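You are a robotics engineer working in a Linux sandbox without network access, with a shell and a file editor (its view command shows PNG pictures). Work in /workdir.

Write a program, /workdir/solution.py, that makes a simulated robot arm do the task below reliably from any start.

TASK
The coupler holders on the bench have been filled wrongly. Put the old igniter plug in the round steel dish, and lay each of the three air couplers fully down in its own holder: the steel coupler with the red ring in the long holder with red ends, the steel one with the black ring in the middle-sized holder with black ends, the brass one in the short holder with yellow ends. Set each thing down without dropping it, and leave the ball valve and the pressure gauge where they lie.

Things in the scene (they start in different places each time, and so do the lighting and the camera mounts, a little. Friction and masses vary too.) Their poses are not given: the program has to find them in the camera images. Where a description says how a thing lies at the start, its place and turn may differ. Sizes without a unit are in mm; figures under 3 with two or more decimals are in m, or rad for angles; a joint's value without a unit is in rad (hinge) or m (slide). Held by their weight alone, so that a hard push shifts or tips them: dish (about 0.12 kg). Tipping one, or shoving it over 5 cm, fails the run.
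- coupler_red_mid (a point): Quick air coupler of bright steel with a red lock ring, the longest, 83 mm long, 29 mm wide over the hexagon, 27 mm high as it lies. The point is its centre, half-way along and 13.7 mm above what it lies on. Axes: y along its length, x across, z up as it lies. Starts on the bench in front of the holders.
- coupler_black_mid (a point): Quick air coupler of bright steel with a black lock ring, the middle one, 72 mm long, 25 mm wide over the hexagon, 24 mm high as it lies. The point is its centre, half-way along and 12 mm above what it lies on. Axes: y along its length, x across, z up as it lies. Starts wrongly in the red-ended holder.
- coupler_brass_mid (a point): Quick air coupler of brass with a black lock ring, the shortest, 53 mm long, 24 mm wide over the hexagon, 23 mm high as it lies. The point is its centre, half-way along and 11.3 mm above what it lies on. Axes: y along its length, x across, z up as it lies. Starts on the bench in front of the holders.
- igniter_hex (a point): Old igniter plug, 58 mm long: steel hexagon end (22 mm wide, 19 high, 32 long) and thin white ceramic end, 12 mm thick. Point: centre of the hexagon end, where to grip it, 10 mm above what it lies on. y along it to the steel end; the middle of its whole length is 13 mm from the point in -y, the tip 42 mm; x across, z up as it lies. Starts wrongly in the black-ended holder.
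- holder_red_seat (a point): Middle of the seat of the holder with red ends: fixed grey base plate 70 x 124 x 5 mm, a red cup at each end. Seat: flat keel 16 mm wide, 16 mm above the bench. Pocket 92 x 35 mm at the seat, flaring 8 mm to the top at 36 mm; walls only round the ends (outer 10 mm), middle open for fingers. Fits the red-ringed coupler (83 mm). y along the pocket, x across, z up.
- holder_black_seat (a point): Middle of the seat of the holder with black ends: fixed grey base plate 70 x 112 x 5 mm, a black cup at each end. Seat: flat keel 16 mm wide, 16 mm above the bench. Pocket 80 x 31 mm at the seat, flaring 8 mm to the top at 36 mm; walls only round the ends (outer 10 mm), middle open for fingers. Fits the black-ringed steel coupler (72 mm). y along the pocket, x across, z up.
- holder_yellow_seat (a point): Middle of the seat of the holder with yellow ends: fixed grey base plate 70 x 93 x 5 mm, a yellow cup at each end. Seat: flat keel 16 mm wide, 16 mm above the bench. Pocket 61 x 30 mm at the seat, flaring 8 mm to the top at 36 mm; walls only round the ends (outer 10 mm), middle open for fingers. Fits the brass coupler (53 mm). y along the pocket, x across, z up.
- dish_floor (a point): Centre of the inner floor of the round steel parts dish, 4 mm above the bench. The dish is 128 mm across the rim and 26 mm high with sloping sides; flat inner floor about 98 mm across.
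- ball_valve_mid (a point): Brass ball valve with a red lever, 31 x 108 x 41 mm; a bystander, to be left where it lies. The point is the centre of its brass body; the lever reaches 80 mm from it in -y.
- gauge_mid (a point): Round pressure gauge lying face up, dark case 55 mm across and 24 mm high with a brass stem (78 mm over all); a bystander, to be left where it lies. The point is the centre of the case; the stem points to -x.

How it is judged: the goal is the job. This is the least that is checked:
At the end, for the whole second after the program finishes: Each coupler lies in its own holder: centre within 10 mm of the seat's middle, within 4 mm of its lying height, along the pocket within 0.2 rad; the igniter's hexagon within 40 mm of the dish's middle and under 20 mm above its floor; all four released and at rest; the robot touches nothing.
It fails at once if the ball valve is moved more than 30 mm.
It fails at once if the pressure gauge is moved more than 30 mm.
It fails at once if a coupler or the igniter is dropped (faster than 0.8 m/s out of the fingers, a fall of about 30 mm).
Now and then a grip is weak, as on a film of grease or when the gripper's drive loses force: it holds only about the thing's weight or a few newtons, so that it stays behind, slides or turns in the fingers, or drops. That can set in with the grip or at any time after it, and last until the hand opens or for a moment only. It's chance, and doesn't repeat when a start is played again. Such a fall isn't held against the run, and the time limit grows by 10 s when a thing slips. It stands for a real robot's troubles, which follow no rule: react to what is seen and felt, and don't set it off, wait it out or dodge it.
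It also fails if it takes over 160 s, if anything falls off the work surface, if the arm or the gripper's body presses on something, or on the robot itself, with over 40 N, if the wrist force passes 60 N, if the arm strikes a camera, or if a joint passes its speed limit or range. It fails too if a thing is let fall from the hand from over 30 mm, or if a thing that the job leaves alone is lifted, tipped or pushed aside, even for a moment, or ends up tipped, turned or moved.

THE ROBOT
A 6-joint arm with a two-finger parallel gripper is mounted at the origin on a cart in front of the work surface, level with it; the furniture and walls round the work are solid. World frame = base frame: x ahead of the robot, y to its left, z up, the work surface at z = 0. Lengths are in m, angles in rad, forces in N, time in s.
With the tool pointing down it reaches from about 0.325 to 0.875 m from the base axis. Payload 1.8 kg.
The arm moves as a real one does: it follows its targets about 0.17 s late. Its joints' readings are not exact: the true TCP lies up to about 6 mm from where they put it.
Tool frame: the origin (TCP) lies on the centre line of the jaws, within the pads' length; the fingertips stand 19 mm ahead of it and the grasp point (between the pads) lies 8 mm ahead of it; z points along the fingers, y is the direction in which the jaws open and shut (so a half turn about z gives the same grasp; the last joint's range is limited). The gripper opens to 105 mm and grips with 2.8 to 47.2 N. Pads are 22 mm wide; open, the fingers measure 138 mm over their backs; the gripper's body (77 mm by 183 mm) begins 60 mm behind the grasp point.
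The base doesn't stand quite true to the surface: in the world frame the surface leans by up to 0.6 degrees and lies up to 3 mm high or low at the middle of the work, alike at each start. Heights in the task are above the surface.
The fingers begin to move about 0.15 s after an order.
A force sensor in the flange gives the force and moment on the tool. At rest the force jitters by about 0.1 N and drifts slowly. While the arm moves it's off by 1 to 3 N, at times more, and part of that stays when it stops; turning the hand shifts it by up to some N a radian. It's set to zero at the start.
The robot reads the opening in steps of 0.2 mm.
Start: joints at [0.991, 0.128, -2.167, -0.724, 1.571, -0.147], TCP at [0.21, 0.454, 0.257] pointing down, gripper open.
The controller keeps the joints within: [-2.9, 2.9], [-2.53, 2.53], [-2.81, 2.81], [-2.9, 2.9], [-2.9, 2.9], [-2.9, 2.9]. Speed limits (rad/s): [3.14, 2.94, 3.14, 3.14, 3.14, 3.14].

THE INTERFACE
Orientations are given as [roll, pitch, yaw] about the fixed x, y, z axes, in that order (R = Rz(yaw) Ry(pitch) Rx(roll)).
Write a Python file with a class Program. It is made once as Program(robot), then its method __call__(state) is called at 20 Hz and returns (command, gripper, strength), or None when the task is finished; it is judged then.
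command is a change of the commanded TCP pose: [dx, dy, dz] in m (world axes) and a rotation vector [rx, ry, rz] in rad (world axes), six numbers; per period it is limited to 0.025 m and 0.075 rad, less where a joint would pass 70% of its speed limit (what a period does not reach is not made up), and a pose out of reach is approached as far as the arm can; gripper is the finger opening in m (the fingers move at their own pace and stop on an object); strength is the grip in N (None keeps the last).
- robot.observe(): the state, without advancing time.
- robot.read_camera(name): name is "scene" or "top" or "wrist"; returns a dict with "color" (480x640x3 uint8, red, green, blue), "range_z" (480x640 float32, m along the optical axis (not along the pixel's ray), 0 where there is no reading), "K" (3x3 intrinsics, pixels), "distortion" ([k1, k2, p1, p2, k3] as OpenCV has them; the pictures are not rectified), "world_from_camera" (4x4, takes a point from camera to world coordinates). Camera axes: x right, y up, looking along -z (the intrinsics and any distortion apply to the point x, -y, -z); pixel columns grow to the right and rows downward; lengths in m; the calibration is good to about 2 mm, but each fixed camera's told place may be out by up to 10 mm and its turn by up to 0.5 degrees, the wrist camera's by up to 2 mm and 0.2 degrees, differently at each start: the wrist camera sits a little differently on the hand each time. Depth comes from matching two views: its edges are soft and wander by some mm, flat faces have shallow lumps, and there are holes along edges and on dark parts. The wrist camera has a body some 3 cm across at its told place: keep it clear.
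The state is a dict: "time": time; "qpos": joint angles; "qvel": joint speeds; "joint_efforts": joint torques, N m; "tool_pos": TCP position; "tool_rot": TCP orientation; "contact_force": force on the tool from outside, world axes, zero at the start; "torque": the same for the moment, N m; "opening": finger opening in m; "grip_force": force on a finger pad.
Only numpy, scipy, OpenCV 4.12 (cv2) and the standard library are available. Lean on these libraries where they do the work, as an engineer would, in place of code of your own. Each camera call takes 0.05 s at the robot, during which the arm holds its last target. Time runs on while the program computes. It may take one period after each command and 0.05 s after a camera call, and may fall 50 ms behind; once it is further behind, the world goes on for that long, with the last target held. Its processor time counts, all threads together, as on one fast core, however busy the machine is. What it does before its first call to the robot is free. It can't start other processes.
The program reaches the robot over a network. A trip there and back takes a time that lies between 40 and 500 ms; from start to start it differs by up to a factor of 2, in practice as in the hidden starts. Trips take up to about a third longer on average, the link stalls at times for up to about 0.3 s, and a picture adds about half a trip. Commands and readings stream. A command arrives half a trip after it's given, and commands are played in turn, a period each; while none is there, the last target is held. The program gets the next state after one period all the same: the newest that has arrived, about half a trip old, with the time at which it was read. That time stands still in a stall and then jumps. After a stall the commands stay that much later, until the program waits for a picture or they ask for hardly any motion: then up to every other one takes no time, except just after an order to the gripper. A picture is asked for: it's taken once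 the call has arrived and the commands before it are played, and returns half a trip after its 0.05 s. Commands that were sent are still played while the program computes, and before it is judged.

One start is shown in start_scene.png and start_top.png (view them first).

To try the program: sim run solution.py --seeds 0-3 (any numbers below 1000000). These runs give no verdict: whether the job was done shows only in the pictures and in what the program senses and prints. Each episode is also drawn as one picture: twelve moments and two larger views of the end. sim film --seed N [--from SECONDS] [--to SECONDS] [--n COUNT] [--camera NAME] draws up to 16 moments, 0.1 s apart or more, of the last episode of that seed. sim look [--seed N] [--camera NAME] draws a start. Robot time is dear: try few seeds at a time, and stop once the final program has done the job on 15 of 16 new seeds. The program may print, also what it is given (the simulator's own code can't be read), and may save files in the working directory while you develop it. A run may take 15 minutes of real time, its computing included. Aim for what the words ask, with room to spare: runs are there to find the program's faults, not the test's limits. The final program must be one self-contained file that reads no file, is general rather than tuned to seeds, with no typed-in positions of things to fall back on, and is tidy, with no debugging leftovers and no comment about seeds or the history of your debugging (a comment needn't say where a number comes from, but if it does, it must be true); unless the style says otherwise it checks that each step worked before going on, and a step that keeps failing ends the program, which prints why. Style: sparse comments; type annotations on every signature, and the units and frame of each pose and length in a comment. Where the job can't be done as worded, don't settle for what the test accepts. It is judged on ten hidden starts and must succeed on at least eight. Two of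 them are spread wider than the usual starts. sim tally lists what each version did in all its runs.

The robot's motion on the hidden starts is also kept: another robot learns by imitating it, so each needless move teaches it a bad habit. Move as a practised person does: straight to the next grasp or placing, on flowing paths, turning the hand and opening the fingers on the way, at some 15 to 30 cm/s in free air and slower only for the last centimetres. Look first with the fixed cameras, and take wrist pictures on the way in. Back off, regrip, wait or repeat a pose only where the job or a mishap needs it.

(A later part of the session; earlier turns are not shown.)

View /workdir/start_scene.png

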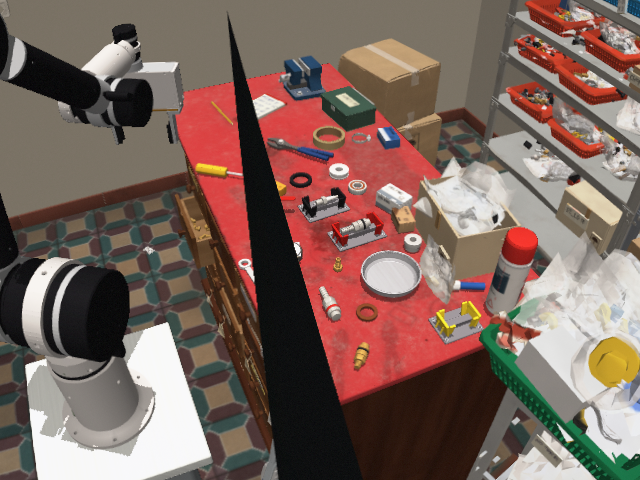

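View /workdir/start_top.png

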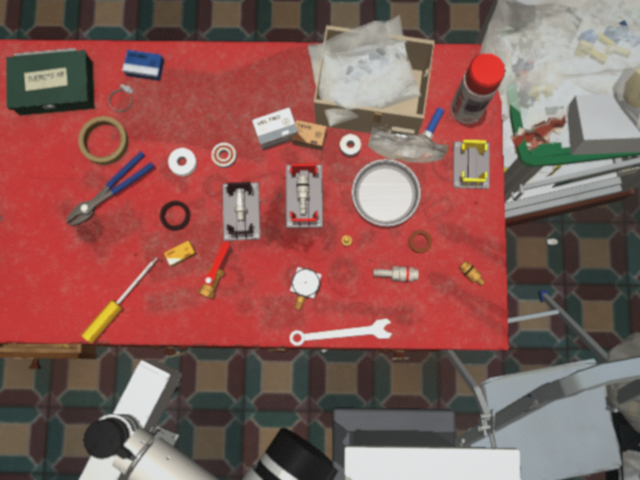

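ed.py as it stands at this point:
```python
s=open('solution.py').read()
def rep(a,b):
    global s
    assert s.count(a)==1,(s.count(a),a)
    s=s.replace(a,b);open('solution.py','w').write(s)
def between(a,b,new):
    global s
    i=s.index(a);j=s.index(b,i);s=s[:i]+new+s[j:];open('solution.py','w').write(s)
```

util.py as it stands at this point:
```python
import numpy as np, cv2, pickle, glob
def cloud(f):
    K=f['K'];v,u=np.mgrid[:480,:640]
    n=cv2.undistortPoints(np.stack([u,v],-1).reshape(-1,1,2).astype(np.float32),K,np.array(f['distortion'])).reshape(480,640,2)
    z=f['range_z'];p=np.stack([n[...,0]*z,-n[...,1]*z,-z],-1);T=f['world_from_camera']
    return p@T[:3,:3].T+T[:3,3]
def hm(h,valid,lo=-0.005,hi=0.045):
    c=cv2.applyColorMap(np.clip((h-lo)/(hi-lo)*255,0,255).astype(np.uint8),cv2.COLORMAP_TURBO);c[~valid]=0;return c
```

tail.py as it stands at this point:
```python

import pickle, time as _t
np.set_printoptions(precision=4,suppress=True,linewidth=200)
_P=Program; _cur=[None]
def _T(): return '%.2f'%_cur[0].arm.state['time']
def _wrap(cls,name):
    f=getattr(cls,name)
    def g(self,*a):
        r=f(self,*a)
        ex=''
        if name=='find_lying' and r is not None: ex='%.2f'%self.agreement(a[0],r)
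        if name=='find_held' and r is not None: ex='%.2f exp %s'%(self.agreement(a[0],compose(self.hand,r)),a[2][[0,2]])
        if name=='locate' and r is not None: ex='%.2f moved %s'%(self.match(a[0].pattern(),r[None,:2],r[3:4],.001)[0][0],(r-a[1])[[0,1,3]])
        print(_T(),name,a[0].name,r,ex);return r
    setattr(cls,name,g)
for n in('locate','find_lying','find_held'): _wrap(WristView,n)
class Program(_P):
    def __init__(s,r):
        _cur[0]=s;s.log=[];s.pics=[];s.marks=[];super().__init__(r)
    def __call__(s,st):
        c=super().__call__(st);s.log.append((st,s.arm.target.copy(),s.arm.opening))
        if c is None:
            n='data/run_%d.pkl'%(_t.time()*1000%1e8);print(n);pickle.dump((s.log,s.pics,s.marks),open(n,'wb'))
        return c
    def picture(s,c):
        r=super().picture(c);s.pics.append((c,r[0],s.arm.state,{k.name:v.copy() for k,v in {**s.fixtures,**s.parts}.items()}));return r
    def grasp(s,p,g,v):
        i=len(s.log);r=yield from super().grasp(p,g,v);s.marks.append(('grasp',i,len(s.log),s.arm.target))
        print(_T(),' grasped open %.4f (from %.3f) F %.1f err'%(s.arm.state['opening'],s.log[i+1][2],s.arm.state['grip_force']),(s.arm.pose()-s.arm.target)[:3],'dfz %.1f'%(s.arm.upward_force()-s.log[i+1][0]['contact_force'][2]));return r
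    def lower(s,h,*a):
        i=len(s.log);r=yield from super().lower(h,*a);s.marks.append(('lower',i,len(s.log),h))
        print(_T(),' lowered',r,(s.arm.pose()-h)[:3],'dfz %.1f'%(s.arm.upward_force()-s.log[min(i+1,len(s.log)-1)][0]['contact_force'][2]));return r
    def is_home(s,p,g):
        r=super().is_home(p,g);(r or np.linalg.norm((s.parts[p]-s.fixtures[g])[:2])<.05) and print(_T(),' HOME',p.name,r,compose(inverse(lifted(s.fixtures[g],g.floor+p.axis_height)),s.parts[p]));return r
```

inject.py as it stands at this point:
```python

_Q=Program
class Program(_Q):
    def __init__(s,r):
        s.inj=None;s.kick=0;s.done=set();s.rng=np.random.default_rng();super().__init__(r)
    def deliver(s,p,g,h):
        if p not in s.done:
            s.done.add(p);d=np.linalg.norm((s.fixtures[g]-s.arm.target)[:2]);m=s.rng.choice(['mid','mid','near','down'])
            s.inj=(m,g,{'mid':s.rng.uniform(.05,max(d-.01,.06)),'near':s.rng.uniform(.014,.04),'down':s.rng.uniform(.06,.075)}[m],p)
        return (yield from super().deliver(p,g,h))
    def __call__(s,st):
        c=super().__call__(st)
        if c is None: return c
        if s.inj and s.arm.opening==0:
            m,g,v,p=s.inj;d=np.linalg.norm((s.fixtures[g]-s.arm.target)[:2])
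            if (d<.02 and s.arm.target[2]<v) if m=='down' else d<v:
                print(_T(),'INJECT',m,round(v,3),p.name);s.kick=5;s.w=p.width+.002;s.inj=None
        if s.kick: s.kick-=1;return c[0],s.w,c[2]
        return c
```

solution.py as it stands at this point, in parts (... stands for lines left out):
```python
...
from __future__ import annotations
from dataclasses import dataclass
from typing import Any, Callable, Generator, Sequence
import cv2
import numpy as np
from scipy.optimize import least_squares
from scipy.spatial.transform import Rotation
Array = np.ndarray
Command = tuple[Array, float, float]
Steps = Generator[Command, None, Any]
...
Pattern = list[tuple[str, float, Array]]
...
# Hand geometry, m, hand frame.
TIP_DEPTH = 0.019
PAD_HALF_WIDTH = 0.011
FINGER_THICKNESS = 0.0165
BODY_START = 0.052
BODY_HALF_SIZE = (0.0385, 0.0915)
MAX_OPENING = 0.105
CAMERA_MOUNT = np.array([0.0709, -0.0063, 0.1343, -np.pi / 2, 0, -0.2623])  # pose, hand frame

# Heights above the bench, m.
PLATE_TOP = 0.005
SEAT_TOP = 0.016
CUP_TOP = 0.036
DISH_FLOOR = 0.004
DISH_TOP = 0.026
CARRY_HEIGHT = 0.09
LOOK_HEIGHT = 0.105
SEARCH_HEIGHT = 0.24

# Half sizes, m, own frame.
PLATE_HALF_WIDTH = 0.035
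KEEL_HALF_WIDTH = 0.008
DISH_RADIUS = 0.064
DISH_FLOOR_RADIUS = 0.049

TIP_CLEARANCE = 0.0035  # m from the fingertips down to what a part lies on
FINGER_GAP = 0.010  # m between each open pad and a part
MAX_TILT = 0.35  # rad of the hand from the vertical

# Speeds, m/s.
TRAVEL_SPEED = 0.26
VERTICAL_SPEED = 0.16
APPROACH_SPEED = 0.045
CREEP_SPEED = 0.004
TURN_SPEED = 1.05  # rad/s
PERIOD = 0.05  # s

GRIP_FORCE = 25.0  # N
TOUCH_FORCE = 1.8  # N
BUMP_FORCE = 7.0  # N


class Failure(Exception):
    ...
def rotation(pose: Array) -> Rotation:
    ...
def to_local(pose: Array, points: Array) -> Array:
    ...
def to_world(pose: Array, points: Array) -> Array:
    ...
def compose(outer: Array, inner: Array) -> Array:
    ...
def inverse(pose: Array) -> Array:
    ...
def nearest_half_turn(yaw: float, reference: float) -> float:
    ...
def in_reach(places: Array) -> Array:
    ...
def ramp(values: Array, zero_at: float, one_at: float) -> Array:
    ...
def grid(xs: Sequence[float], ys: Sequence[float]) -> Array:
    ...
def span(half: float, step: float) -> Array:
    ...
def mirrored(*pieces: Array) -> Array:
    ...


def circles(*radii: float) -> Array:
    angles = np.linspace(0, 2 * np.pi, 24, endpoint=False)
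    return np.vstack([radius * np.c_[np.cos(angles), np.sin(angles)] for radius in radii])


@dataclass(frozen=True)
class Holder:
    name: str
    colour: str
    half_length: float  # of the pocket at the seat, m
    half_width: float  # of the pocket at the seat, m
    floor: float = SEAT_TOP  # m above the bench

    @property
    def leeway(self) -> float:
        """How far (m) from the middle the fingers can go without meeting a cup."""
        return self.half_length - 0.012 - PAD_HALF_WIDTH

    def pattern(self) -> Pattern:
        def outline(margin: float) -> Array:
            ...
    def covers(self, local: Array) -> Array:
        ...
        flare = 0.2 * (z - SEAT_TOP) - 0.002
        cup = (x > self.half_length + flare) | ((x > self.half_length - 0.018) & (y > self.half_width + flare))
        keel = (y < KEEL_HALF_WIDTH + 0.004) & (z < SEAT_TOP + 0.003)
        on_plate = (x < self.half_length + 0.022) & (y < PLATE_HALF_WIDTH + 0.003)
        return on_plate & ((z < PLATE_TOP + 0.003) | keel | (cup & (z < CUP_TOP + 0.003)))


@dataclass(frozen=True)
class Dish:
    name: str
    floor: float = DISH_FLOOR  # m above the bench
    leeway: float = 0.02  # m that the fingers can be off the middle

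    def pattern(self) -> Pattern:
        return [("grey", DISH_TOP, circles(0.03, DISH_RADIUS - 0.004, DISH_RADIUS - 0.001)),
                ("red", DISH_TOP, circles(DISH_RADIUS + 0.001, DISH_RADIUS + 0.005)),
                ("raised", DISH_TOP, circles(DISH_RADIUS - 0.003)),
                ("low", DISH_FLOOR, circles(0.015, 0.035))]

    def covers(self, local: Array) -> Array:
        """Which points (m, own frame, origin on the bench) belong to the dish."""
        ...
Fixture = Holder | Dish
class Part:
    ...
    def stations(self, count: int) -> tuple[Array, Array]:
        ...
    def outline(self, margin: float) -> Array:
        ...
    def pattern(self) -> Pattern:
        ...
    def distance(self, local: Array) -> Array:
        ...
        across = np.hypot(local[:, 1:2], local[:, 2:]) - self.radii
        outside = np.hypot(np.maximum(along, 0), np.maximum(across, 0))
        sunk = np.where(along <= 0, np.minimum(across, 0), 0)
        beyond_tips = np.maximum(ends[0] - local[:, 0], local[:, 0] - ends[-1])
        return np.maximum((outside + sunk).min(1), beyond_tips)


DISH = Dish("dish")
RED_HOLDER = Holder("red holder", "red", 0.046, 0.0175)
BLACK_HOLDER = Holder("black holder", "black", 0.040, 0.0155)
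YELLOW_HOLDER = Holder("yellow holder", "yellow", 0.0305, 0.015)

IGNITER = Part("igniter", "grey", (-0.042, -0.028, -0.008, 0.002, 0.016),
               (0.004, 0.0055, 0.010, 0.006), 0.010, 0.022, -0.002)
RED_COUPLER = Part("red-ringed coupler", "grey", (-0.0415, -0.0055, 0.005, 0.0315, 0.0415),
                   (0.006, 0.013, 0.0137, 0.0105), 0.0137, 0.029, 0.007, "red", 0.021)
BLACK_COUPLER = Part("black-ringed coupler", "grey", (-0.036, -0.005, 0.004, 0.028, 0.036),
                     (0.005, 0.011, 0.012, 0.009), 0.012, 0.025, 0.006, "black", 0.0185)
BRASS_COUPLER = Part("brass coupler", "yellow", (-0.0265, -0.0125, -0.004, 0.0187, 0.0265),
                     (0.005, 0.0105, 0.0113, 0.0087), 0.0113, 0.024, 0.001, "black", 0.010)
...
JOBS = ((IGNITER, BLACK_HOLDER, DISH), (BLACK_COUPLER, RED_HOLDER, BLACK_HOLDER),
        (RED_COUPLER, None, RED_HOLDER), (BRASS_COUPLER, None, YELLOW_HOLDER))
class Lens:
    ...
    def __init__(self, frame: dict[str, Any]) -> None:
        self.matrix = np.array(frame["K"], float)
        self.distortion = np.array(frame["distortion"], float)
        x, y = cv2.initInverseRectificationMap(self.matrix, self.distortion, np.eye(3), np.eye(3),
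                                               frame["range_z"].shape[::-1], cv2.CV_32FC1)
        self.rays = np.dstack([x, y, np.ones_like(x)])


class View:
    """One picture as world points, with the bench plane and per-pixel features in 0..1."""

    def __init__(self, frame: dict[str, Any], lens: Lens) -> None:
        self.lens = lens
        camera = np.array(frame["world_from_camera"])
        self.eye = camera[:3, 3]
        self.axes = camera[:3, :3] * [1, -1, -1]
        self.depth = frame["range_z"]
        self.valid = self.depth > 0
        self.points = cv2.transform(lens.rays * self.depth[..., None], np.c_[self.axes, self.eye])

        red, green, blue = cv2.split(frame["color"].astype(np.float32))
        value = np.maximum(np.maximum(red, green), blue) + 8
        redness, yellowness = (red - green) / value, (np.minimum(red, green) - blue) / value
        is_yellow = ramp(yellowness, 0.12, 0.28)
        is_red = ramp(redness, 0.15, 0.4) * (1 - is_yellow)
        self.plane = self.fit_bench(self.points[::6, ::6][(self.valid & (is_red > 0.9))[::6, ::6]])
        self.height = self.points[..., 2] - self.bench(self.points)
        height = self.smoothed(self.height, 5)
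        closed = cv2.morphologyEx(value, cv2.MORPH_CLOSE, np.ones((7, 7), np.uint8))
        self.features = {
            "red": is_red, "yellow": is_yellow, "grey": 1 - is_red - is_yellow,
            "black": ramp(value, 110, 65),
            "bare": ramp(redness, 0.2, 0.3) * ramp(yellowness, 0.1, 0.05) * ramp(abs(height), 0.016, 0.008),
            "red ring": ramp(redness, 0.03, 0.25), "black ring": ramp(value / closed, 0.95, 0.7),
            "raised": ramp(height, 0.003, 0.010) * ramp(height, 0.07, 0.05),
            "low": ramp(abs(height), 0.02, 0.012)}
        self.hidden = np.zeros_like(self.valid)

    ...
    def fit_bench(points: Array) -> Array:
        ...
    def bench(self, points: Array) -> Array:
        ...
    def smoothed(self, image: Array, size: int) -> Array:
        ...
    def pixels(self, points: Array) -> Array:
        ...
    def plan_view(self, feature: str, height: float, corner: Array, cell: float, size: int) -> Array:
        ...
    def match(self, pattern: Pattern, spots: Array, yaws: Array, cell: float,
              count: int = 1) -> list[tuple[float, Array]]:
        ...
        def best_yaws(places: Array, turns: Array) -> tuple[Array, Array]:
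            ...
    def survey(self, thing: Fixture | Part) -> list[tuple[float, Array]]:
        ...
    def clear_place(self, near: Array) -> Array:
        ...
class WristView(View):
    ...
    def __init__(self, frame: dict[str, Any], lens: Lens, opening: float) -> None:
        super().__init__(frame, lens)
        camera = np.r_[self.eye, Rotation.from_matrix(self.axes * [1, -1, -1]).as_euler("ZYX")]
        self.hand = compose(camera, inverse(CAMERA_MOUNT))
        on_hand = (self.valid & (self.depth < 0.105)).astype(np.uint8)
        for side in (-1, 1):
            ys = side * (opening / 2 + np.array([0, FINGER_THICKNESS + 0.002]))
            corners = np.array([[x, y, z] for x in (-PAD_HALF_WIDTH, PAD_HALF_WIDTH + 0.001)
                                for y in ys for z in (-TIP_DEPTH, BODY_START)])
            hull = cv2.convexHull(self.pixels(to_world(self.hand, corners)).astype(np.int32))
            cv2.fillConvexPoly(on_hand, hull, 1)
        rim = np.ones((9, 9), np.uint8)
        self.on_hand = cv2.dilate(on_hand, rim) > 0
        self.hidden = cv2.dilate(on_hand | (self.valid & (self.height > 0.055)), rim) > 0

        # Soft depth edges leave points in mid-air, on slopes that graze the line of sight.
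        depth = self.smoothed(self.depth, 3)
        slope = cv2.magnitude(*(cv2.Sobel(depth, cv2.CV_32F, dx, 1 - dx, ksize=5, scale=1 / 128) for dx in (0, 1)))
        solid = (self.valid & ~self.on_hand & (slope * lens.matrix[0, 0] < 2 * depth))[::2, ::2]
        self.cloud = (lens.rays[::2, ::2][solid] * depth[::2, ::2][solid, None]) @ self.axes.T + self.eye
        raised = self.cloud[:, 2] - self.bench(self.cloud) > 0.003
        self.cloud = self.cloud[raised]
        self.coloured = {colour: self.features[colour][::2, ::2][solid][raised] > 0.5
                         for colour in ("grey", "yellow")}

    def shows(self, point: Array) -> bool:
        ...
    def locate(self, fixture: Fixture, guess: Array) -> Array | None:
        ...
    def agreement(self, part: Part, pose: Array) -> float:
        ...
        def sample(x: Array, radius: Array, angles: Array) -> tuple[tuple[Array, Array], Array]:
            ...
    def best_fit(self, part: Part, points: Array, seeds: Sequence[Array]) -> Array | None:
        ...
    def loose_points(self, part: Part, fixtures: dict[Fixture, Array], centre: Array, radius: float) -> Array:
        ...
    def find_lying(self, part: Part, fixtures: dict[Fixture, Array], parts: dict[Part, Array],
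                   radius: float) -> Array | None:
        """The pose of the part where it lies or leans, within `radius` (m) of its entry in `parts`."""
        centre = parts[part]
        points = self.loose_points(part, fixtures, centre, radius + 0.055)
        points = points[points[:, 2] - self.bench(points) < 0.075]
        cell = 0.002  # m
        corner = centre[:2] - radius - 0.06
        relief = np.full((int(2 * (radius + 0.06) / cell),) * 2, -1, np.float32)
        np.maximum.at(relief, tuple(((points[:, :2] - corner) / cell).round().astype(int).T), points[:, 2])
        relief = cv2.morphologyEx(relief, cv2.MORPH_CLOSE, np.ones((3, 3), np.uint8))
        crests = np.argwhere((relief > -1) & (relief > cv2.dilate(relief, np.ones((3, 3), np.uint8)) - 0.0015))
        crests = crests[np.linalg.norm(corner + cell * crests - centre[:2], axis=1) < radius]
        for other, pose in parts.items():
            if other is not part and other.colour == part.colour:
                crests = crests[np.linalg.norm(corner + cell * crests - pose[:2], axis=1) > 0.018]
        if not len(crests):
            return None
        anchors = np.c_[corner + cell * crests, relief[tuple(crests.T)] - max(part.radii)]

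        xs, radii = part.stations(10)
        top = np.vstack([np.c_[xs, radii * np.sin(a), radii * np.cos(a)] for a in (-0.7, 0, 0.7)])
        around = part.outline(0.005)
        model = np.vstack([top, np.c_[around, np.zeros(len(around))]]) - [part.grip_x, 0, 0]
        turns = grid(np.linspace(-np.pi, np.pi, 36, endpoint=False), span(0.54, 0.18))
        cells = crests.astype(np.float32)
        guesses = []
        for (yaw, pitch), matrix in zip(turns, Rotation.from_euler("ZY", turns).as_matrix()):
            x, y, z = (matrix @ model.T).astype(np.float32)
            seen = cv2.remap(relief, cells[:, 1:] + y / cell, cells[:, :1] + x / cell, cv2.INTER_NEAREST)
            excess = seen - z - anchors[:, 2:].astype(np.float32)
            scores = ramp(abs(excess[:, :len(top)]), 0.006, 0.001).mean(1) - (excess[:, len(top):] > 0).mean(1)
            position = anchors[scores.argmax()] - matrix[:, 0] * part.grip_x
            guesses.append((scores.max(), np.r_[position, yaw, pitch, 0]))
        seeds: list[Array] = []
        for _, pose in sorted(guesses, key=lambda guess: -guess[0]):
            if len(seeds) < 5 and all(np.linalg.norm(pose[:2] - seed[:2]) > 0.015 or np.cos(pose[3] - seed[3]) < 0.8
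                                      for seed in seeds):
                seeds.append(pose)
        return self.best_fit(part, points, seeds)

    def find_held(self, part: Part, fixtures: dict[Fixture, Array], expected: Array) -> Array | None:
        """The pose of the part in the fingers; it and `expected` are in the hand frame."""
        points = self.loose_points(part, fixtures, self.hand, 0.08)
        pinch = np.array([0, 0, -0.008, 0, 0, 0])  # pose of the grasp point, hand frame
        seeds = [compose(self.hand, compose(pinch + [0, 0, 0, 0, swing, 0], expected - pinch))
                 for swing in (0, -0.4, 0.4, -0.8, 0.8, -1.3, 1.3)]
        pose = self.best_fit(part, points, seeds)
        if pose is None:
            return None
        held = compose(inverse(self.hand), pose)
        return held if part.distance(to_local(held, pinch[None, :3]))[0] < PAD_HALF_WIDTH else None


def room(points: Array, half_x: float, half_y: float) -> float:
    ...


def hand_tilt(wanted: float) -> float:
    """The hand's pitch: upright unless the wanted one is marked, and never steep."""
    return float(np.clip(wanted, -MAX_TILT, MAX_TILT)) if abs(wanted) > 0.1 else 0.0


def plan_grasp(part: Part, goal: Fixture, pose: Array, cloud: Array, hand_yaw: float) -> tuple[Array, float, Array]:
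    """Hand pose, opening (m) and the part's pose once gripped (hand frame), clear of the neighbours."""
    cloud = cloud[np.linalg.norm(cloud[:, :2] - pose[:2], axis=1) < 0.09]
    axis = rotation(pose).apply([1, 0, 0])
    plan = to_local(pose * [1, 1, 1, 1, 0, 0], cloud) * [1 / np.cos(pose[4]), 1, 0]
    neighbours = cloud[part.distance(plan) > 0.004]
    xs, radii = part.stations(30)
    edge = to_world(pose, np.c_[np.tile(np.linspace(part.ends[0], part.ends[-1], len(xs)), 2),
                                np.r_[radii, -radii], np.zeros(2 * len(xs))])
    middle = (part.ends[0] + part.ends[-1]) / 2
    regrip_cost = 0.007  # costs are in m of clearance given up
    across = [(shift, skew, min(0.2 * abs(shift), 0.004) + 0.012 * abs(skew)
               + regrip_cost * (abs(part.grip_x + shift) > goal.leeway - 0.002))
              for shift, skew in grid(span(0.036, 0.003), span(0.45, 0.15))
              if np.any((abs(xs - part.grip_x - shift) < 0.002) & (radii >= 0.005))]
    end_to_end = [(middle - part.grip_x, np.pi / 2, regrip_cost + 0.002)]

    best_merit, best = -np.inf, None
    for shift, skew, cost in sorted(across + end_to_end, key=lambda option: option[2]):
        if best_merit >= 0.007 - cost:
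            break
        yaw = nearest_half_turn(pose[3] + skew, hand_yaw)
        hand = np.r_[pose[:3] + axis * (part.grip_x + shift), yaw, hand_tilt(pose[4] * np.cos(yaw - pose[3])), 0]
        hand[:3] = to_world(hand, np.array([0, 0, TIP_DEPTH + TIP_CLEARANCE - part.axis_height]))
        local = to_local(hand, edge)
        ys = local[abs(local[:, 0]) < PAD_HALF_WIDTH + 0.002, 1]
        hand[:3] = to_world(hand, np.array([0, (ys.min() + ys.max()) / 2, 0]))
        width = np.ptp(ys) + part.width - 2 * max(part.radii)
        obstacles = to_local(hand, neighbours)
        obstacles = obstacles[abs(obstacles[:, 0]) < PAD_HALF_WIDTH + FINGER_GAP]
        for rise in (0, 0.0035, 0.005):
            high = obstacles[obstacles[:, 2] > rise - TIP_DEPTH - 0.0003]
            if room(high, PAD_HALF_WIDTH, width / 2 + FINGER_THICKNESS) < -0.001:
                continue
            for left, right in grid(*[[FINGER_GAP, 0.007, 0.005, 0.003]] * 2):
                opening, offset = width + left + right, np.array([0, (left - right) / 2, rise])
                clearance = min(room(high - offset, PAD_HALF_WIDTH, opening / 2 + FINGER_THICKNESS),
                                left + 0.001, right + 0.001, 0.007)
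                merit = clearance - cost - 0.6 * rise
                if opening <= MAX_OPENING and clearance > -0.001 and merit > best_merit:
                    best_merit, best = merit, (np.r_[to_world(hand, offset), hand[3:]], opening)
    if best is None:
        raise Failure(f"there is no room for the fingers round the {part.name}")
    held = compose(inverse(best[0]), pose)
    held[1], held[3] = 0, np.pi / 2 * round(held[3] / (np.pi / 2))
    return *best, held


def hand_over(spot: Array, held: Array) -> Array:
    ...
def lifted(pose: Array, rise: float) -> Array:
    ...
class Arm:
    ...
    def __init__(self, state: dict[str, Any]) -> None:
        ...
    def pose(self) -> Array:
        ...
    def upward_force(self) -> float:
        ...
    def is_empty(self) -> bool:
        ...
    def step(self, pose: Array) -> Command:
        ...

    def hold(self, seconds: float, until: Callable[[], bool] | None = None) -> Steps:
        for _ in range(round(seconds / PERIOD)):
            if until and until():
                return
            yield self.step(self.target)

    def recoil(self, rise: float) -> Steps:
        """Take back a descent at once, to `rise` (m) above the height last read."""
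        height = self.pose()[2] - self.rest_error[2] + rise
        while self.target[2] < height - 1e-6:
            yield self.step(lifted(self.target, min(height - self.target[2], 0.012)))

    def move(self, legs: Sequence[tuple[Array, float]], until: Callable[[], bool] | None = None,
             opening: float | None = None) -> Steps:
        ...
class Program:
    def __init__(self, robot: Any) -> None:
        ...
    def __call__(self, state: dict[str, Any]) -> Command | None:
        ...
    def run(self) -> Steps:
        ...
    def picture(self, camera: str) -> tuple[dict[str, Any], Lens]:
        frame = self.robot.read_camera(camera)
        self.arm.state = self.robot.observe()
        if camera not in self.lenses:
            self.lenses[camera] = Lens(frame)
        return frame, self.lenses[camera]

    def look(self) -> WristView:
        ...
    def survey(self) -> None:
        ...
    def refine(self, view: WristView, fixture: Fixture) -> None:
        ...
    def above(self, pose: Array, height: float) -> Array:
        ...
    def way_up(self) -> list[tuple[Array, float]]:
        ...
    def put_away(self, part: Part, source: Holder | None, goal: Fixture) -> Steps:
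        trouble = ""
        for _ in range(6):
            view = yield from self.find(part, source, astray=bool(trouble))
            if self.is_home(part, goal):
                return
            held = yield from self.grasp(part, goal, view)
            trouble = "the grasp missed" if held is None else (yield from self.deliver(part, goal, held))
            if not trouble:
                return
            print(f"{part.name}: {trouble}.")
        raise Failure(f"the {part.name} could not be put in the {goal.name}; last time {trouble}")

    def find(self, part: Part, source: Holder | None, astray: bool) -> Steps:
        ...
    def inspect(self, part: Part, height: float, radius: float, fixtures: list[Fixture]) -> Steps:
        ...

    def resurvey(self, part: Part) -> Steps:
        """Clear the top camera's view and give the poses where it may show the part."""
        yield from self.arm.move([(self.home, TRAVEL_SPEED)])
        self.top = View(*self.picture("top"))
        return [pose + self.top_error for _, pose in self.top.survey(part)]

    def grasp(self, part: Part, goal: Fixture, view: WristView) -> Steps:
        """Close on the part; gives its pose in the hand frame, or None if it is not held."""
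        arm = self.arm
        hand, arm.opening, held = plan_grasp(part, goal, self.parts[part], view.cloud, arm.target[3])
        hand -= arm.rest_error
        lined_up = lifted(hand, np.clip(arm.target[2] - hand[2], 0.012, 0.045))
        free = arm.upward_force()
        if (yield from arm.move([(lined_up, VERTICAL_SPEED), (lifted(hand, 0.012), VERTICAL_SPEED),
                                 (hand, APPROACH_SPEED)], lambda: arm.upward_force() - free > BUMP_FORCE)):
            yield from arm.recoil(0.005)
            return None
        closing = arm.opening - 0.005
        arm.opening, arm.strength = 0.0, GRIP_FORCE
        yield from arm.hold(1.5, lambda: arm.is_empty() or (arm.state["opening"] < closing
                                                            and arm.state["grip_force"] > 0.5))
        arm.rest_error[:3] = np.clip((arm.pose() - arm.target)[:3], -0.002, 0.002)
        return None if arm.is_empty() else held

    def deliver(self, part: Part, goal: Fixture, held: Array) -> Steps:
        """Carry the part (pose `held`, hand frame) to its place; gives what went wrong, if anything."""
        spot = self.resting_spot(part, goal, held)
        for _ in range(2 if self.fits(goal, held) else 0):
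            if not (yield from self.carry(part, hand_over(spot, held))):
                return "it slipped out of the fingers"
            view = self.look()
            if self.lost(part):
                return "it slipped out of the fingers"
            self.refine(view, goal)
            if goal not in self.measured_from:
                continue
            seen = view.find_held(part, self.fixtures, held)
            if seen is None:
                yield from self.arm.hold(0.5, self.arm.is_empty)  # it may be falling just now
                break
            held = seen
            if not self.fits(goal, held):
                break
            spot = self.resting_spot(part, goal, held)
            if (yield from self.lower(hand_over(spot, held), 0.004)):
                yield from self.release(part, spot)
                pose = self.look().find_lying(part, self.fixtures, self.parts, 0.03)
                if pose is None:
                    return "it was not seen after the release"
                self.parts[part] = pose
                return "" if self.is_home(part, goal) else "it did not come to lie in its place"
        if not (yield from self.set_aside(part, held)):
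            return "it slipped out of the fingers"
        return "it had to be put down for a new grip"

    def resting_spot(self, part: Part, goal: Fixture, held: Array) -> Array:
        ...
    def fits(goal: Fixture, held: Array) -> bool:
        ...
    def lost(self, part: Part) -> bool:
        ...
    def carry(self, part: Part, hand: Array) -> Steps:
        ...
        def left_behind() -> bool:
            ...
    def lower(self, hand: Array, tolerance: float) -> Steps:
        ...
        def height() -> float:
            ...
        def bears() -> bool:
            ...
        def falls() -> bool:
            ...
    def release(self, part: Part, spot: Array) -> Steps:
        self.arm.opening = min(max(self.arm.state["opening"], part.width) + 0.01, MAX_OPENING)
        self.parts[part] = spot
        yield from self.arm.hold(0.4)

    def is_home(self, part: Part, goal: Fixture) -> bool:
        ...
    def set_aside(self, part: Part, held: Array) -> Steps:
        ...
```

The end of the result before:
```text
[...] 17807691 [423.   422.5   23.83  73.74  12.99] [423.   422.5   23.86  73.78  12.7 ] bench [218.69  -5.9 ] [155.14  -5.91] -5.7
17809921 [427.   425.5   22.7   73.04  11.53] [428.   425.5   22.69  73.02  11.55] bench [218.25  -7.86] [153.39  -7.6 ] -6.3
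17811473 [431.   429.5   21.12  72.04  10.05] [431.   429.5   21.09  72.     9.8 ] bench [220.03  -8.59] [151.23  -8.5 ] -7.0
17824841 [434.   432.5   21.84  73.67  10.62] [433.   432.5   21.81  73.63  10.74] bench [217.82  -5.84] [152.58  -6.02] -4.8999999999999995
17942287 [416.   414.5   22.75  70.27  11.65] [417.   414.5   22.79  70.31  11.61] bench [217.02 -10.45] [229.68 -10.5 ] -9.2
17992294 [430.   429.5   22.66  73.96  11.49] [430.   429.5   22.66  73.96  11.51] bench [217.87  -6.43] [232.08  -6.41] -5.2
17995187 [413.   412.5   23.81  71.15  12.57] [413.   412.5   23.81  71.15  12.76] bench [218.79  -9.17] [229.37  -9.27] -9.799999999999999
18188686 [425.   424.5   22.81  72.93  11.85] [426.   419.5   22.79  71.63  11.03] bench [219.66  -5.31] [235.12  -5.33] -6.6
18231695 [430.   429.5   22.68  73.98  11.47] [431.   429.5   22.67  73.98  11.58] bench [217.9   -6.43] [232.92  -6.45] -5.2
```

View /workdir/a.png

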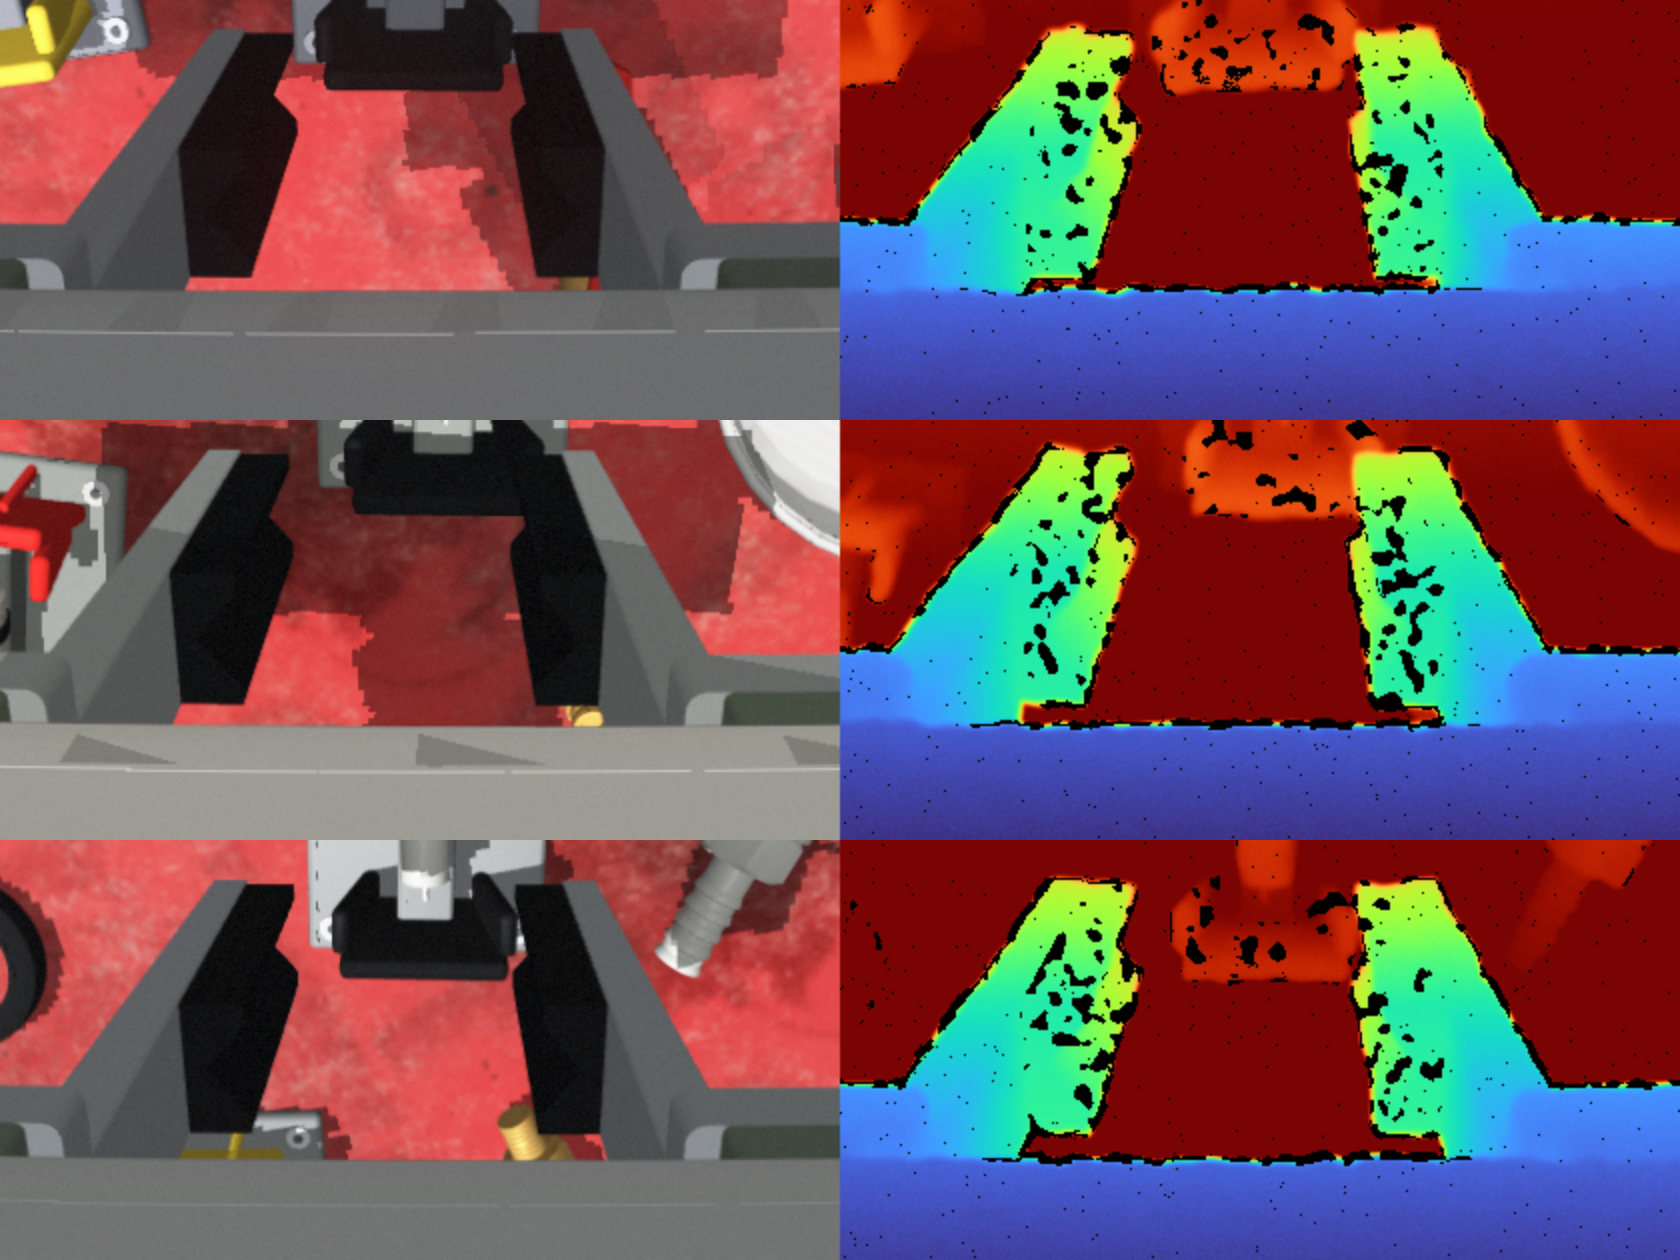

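```bash
cd /workdir; python3 - <<'E'
from ed import *
rep("TIP_CLEARANCE = 0.0035 ","TIP_CLEARANCE = 0.004 ")
rep('''-0.2623])  # pose, hand frame
''','''-0.2623])  # pose, hand frame
BODY_EDGE = np.array([0.0222, 0, 0.0722])  # the body's lower edge that the wrist camera sees
''')
rep("CREEP_SPEED = 0.004\n","CREEP_SPEED = 0.004\nFINGER_SPEED = 0.07\n")
rep('''    def __init__(self, frame: dict[str, Any], lens: Lens) -> None:
        self.lens = lens
''','''    def __init__(self, frame: dict[str, Any], lens: Lens) -> None:
        self.lens = lens
''')
rep('''        self.rays = np.dstack([x, y, np.ones_like(x)])
''','''        self.rays = np.dstack([x, y, np.ones_like(x)])
        self.shift = np.zeros(3)  # true place less the told one, m, in the camera's told axes

    def calibrate_mount(self, depth: Array) -> None:
        """Find how the wrist camera sits from where it sees the edge of the gripper's body."""
        middle = round(self.matrix[0, 2])
        depth, rays = depth[:, middle - 27:middle + 3], self.rays[:, middle - 27:middle + 3]
        mount = rotation(CAMERA_MOUNT).as_matrix()
        rays = (rays * [1, -1, -1]) @ mount.T
        on_body = (depth > 0) & (depth < 0.1)
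        row = np.argmax(on_body.mean(1) > 0.5)
        face = np.median((rays[..., 0] * depth)[row + 8:][on_body[row + 8:]])
        edge_ray = rays[row - 1].mean(0)
        shift = (BODY_EDGE - CAMERA_MOUNT[:3] - edge_ray * face / edge_ray[0]) * [1, 0, 1]
        self.shift = np.clip(shift, -0.0025, 0.0025) @ mount
''')
rep("        self.eye = camera[:3, 3]\n","        self.eye = camera[:3, 3] + camera[:3, :3] @ lens.shift\n")
rep('''        camera = np.r_[self.eye, Rotation.from_matrix(self.axes * [1, -1, -1]).as_euler("ZYX")]
''','''        told = np.array(frame["world_from_camera"])
        camera = np.r_[told[:3, 3], Rotation.from_matrix(told[:3, :3]).as_euler("ZYX")]
''')
rep('''            self.lenses[camera] = Lens(frame)
''','''            self.lenses[camera] = Lens(frame)
            if camera == "wrist":
                self.lenses[camera].calibrate_mount(frame["range_z"])
''')
between("def plan_grasp(","    xs, radii = part.stations(30)",'''def neighbours_of(part: Part, pose: Array, cloud: Array) -> Array:
    """The points near the part that lie outside its footprint."""
    cloud = cloud[np.linalg.norm(cloud[:, :2] - pose[:2], axis=1) < 0.09]
    plan = to_local(pose * [1, 1, 1, 1, 0, 0], cloud) * [1 / np.cos(pose[4]), 1, 0]
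    return cloud[part.distance(plan) > 0.004]


def plan_grasp(part: Part, goal: Fixture, pose: Array, view: WristView) -> Grasp | None:
    """The best grasp that keeps the fingers clear of the part's neighbours."""
    pose = lifted(pose, max(view.bench(pose) + part.axis_height - pose[2], 0))
    axis = rotation(pose).apply([1, 0, 0])
    neighbours = neighbours_of(part, pose, view.cloud)
''')
rep("pose[3] + skew, hand_yaw)","pose[3] + skew, np.clip(view.hand[3], -0.7, 0.7))")
rep("(0, 0.0035, 0.005)","(0, 0.003, 0.0045)")
rep("rise - TIP_DEPTH - 0.0003]","rise - TIP_DEPTH - 0.0013]")
rep('''        raise Failure(f"there is no room for the fingers round the {part.name}")
''','''        return None
''')
rep("    return *best, held\n","    return Grasp(*best, held)\n")
rep("(np.r_[to_world(hand, offset), hand[3:]], opening)","(np.r_[to_world(hand, offset), hand[3:]], opening, width)")
rep('''DISH = Dish("dish")''','''@dataclass(frozen=True)
class Grasp:
    hand: Array  # pose
    opening: float  # on the way down, m
    width: float  # of the part between the pads, m
    held: Array  # pose of the part once gripped, hand frame


DISH = Dish("dish")''')
between("            held = yield from self.grasp(","            if not trouble",'''            grasp = plan_grasp(part, goal, self.parts[part], view)
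            if grasp is None:
                yield from self.draw_clear(part, view)
                trouble = "there was no room for the fingers"
            elif (yield from self.grip(grasp)):
                trouble = yield from self.deliver(part, goal, grasp.held)
            else:
                trouble = "the grasp missed"
''')
between("    def grasp(self","    def deliver(",'''    def draw_clear(self, part: Part, view: WristView) -> Steps:
        """Draw the part away from what it lies against, with the shut fingertips on its top."""
        arm, pose = self.arm, self.parts[part]
        top = to_world(pose, np.array([part.grip_x, 0, part.axis_height]))
        obstacles = neighbours_of(part, pose, view.cloud)
        obstacles = obstacles[obstacles[:, 2] > pose[2] - part.axis_height + 0.003, :2] - top[:2]
        shift = max(circles(0.025), key=lambda way: sum(room(obstacles - share * way, 0, 0) for share in (0.5, 1)))
        hand = np.r_[top + [0, 0, TIP_DEPTH], arm.target[3], 0, 0]
        arm.opening = 0.008
        yield from arm.move([(lifted(hand, 0.03), VERTICAL_SPEED)])
        yield from arm.hold(1, lambda: arm.state["opening"] < 0.009)
        if (yield from self.lower(hand, 0.004)):
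            start = np.array(arm.state["contact_force"])
            yield from arm.move([(arm.target + np.r_[shift, -0.002, 0, 0, 0], APPROACH_SPEED / 2)],
                                lambda: np.linalg.norm(arm.state["contact_force"] - start) > 2 * BUMP_FORCE)
            self.parts[part] = pose + np.r_[shift, 0, 0, 0, 0]

    def grip(self, grasp: Grasp) -> Steps:
        """Go down and close the fingers; True if they hold something."""
        arm = self.arm
        hand, arm.opening, arm.strength = grasp.hand - arm.rest_error, grasp.opening, GRIP_FORCE
        lined_up = lifted(hand, np.clip(arm.target[2] - hand[2], 0.012, 0.045))
        free = arm.upward_force()

        def bumped() -> bool:
            return arm.upward_force() - free > BUMP_FORCE

        def closed() -> bool:
            return arm.is_empty() or (arm.state["opening"] < grasp.opening - 0.005 and arm.state["grip_force"] > 0.5)

        legs = [(lined_up, VERTICAL_SPEED), (lifted(hand, 0.012), VERTICAL_SPEED), (hand, APPROACH_SPEED)]
        if (yield from arm.move(legs, bumped)) or (yield from arm.move_fingers(grasp.width - 0.003, bumped)):
            yield from arm.recoil(0.005)
            return False
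        arm.opening = 0.0
        yield from arm.hold(1.5, closed)
        arm.rest_error[:3] = np.clip((arm.pose() - arm.target)[:3], -0.0015, 0.0015)
        return not arm.is_empty()

''')
rep('''    def recoil(''','''    def move_fingers(self, opening: float, until: Callable[[], bool] | None = None) -> Steps:
        """Bring the fingers gently to `opening` (m); True if `until` cut it short."""
        start = self.opening or self.state["opening"]
        count = int(np.ceil(abs(opening - start) / (FINGER_SPEED * PERIOD)))
        for value in np.linspace(start, opening, count + 1)[1:]:
            if until and until():
                return True
            self.opening = value
            yield self.step(self.target)
        return False

    def recoil(''')
rep('''        self.arm.opening = min(max(self.arm.state["opening"], part.width) + 0.01, MAX_OPENING)
        self.parts[part] = spot
        yield from self.arm.hold(0.4)
''','''        self.parts[part] = spot
        yield from self.arm.move_fingers(min(max(self.arm.state["opening"], part.width) + 0.01, MAX_OPENING))
        yield from self.arm.hold(0.25)
''')
t=open('tail.py').read()
t=t.replace("def grasp(s,p,g,v)","def grip(s,g)").replace("super().grasp(p,g,v)","super().grip(g)")
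open('tail.py','w').write(t)
E
python3 -c "
from util import *
from solution import *
o=[]
for fn in sorted(glob.glob('data/cap*')):
  f=pickle.load(open(fn,'rb'))['wrist'];L=Lens(f);L.calibrate_mount(f['range_z']);o.append(rotation(CAMERA_MOUNT).apply(L.shift)*1000)
o=np.array(o);print(o.T.round(1),o.mean(0))"
sed "s/m=s.rng.choice(\['mid','mid','near','down'\])/m='near' if p is IGNITER else 'mid'/; s/s.rng.uniform(.014,.04)/.037/" inject.py > inject2.py
cat solution.py tail.py inject2.py > drop.py; cat solution.py tail.py > dev.py;  sim run dev.py --seeds 4 | grep -v locate; sim run drop.py --seeds 7,8 | grep -v locate
```

```text
[[ 0.3  0.3 -0.6 -0.6 -1.6  1.1 -0.4 -0.6  0.3 -0.1  0.9  1.2 -1.2 -0.3
   0.5 -1.   0.4 -1.6]
 [ 0.   0.   0.  -0.  -0.   0.   0.   0.   0.   0.  -0.  -0.   0.   0.
   0.   0.   0.   0. ]
 [-1.4 -0.7 -1.3  1.4  0.9 -0.2 -1.9 -0.8 -0.5 -0.7  1.1  0.4 -1.6 -1.2
  -1.  -1.6 -1.6 -1.7]] [-1.69182454e-01  1.07344733e-17 -6.70994095e-01]
seed 4: ran (42.73 s, 0.98 s of it while the program computed)
  peaks (forces smoothed over 0.04 s; joint_speed as a share of its limit): {'wrist_N': 13.51, 'joint_speed': 0.42}
  printed:
    3.43 find_lying igniter [ 0.5522  0.2475  0.0178  2.9914 -0.0398  0.    ] 0.97
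    5.53  grasped open 0.0205 (from 0.042) F 25.1 err [0.0005 0.0003 0.0012] dfz 2.0
    7.55 find_held igniter [-0.0029 -0.0003 -0.0137 -3.1292 -0.0412 -0.0007] 0.89 exp [-0.002  -0.0129]
    9.40  lowered True [ 0.0001 -0.0009  0.0005] dfz 3.3
    10.35 find_lying igniter [ 0.6191  0.0876  0.0055  2.994  -0.0365  0.    ] 0.95
    10.35  HOME igniter True [-0.006  -0.0007  0.0005 -3.1092 -0.0365  0.    ]
    12.30 find_lying black-ringed coupler [ 0.6289 -0.0769  0.0181 -0.1683 -0.0135  0.    ] 0.96
    14.37  grasped open 0.0231 (from 0.045) F 25.0 err [0.0004 0.0004 0.0011] dfz 1.1
    16.94 find_held black-ringed coupler [-0.0069 -0.0001 -0.0105 -0.0059 -0.0095 -0.0023] 0.93 exp [-0.006  -0.0111]
    18.91  lowered True [ 0.0005  0.0002 -0.0001] dfz 4.5
    19.91 find_lying black-ringed coupler [ 0.5577  0.2472  0.0197 -0.167  -0.0068  0.    ] 0.94
    19.91  HOME black-ringed coupler True [ 0.0019  0.0008  0.     -0.0074 -0.0068  0.    ]
    22.51 find_lying red-ringed coupler [0.4457 0.0956 0.0063 1.6432 0.0014 0.    ] 0.97
    24.57  grasped open 0.0267 (from 0.049) F 25.0 err [0.0003 0.0004 0.0011] dfz 2.1
    27.18 find_held red-ringed coupler [ 0.0081 -0.     -0.0089  3.1382 -0.0017 -0.0023] 0.90 exp [ 0.007  -0.0093]
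    28.88  lowered True [ 0.0001 -0.      0.0004] dfz 2.8
    29.87 find_lying red-ringed coupler [ 0.6304 -0.0782  0.0206  2.9295 -0.0018  0.    ] 0.90
    29.87  HOME red-ringed coupler True [ 0.0011 -0.0002  0.0003  3.1315 -0.0018  0.    ]
    33.02 find_lying brass coupler [ 0.4186  0.3666  0.0035  0.8928 -0.0424  0.    ] 0.91
    35.14  grasped open 0.0223 (from 0.044) F 25.0 err [0.0004 0.0006 0.0012] dfz 0.2
    37.61 find_held brass coupler [-0.0008 -0.0001 -0.0119 -0.019  -0.0388 -0.005 ] 0.90 exp [-0.001  -0.0117]
    39.29  lowered True [-0.0004 -0.0013 -0.0002] dfz 7.0
    40.19 find_lying brass coupler [ 0.5636  0.3629  0.0189 -0.0154 -0.0368  0.    ] 0.91
    40.19  HOME brass coupler True [ 0.0003 -0.0011 -0.     -0.0154 -0.0368  0.    ]
    Done: all four parts were seen in their places.
    data/run_18860741.pkl
seed 4 drawn, picture: /workdir/pics/film_32_4.png
1 run
seed 7: ran (37.34 s, 1.31 s of it while the program computed)
  peaks (forces smoothed over 0.04 s; joint_speed as a share of its limit): {'wrist_N': 16.17, 'joint_speed': 0.2}
  printed:
    3.98 find_lying igniter [ 0.6382  0.1307  0.0183 -2.9608 -0.04    0.    ] 0.92
    6.03  grasped open 0.0217 (from 0.042) F 2.0 err [0.0004 0.0002 0.0011] dfz 0.6
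    7.37 INJECT near 0.037 igniter
    igniter: it slipped out of the fingers.
    9.27 find_lying igniter [ 0.4734  0.3866  0.008  -2.856  -0.0332  0.    ] 0.88
    10.36 find_lying igniter [ 0.4731  0.3865  0.0079 -2.8681 -0.0384  0.    ] 0.84
    10.36  HOME igniter False [-0.0005  0.0423 -0.0001  3.0475 -0.0384  0.    ]
    12.84  lowered True [0.0003 0.0006 0.0006] dfz 3.5
    igniter: there was no room for the fingers.
    15.65 find_lying igniter [ 0.49    0.3674  0.0077 -2.8581 -0.0361  0.    ] 0.85
    15.65  HOME igniter False [ 0.0025  0.0421 -0.0002  3.0226 -0.0361  0.    ]
    17.89  lowered True [0.0001 0.0003 0.0006] dfz 2.5
    igniter: there was no room for the fingers.
    20.64 find_lying igniter [ 0.4931  0.3494  0.0079 -3.0811 -0.0349  0.    ] 0.88
    20.64  HOME igniter False [ 0.0098  0.0408 -0.0001  2.8121 -0.0349  0.    ]
    22.97  lowered True [0.0001 0.0002 0.0002] dfz 2.3
    igniter: there was no room for the fingers.
    25.86 find_lying igniter [ 0.498   0.3325  0.0078  3.0121 -0.0454  0.    ] 0.85
    25.86  HOME igniter False [ 0.0189  0.0373 -0.0003  2.6321 -0.0454  0.    ]
    28.18  lowered True [0.0002 0.0003 0.0004] dfz 2.8
    igniter: there was no room for the fingers.
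    31.12 find_lying igniter [ 0.4977  0.3147  0.0078  2.9179 -0.0433  0.    ] 0.86
    31.12  HOME igniter False [ 0.0179  0.0379 -0.0003  2.6329 -0.0433  0.    ]
    33.42  lowered True [0.0001 0.0002 0.0004] dfz 3.0
    igniter: there was no room for the fingers.
    Stopped: the igniter could not be put in the dish; last time there was no room for the fingers.
    data/run_18903864.pkl
seed 8: ran (67.76 s, 1.33 s of it while the program computed)
  peaks (forces smoothed over 0.04 s; joint_speed as a share of its limit): {'wrist_N': 12.56, 'joint_speed': 0.49}
  printed:
    3.62 find_lying igniter [ 0.6105  0.1816  0.017   3.0576 -0.0435  0.    ] 0.91
    5.63  grasped open 0.0213 (from 0.042) F 6.6 err [0.0004 0.0004 0.0011] dfz 0.7
    7.67 INJECT near 0.037 igniter
    8.42 find_held igniter None 
    igniter: it slipped out of the fingers.
    9.30 find_lying igniter [ 0.6242 -0.0654  0.0045  2.8867  0.0475  0.    ] 0.88
    9.30  HOME igniter True [-0.0216 -0.0128 -0.0001  2.9192  0.0475  0.    ]
    11.74 find_lying black-ringed coupler [ 0.5648  0.3066  0.019   0.135  -0.0146  0.    ] 0.92
    13.58  grasped open 0.0231 (from 0.045) F 25.1 err [0.0002 0.0009 0.0012] dfz 0.4
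    14.26 INJECT mid 0.08 black-ringed coupler
    black-ringed coupler: it slipped out of the fingers.
    16.10 find_lying black-ringed coupler None 
    17.53 find_lying black-ringed coupler [ 0.5886  0.2331  0.0018 -0.0484 -0.0344  0.    ] 0.89
    19.01 find_lying black-ringed coupler [ 0.5874  0.2324  0.0024 -0.0568 -0.0392  0.    ] 0.95
    21.10  grasped open 0.0235 (from 0.042) F 25.0 err [0.0003 0.0005 0.001 ] dfz 0.4
    22.66 find_held black-ringed coupler [-0.0158  0.0004 -0.0164  0.0056 -0.0376  0.0007] 0.89 exp [-0.015  -0.0161]
    24.46  lowered True [ 0.0006 -0.0003 -0.0005] dfz 3.3
    25.27 find_lying black-ringed coupler [ 0.6145  0.1812  0.0187 -0.0675 -0.0408  0.    ] 0.89
    25.27  HOME black-ringed coupler True [ 0.0012 -0.0001 -0.0005  0.0025 -0.0408  0.    ]
    27.85 find_lying red-ringed coupler [ 0.4177 -0.0675  0.0063 -1.7842  0.0078  0.    ] 0.93
    29.73  grasped open 0.0269 (from 0.049) F 25.1 err [0.0003 0.0004 0.0011] dfz 0.9
    31.56 INJECT mid 0.102 red-ringed coupler
    red-ringed coupler: it slipped out of the fingers.
    33.33 find_lying red-ringed coupler [ 0.5479  0.219   0.0058 -2.4778  0.0002  0.    ] 0.91
    34.68 find_lying red-ringed coupler [ 0.5476  0.2192  0.0058 -2.4788  0.0016  0.    ] 0.95
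    36.61  grasped open 0.0275 (from 0.048) F 24.4 err [0.0003 0.0004 0.0012] dfz 1.8
    38.16 find_held red-ringed coupler [ 0.0202  0.0017 -0.0091 -3.0831 -0.0116  0.002 ] 0.92 exp [ 0.0188 -0.0093]
    39.69  lowered True [-0.0012 -0.0002  0.0003] dfz 10.2
    40.61 find_lying red-ringed coupler [ 0.5679  0.2992  0.0209 -3.0501 -0.0851  0.    ] 0.94
    40.61  HOME red-ringed coupler True [ 0.0006 -0.0052 -0.0005  3.0761 -0.0851  0.    ]
    42.67 find_lying brass coupler [ 0.4966  0.0939  0.003   2.6244 -0.0668  0.    ] 0.97
    44.63  grasped open 0.0225 (from 0.044) F 18.1 err [0.0004 0.0004 0.0012] dfz 0.1
    45.60 INJECT mid 0.222 brass coupler
    brass coupler: it slipped out of the fingers.
    47.89 find_lying brass coupler [ 0.5249  0.2496  0.0026 -2.8482 -0.0586  0.    ] 0.97
    49.19 find_lying brass coupler [ 0.5251  0.2501  0.0028 -2.8343 -0.068   0.    ] 0.97
    51.42  grasped open 0.0312 (from 0.056) F 24.5 err [0.0006 0.     0.0011] dfz 1.3
    53.56 find_held brass coupler [ 0.0031 -0.0014 -0.0166  2.6945 -0.0755  0.0105] 0.96 exp [ 0.0036 -0.0165]
    57.06  lowered True [-0.      0.0011 -0.0009] dfz 4.6
    brass coupler: it had to be put down for a new grip.
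    59.18 find_lying brass coupler [ 0.412   0.5064  0.003   3.0544 -0.0675  0.    ] 0.97
    61.08  grasped open 0.0223 (from 0.044) F 25.0 err [0.0003 0.0006 0.0011] dfz 1.5
    62.72 find_held brass coupler [ 0.0011  0.0006 -0.0119  3.1321 -0.0639 -0.0035] 0.95 exp [ 0.001  -0.0118]
    64.45  lowered True [-0.0007 -0.0009 -0.0002] dfz 1.8
    65.47 find_lying brass coupler [ 0.4685  0.4075  0.0196  3.0508 -0.0655  0.    ] 0.94
    65.47  HOME brass coupler True [ 0.0012  0.0002 -0.0003  3.1303 -0.0655  0.    ]
    Done: all four parts were seen in their places.
    data/run_18947158.pkl
seed 7 drawn, picture: /workdir/pics/film_34_7.png
seed 8 drawn, picture: /workdir/pics/film_34_8.png
2 run
```

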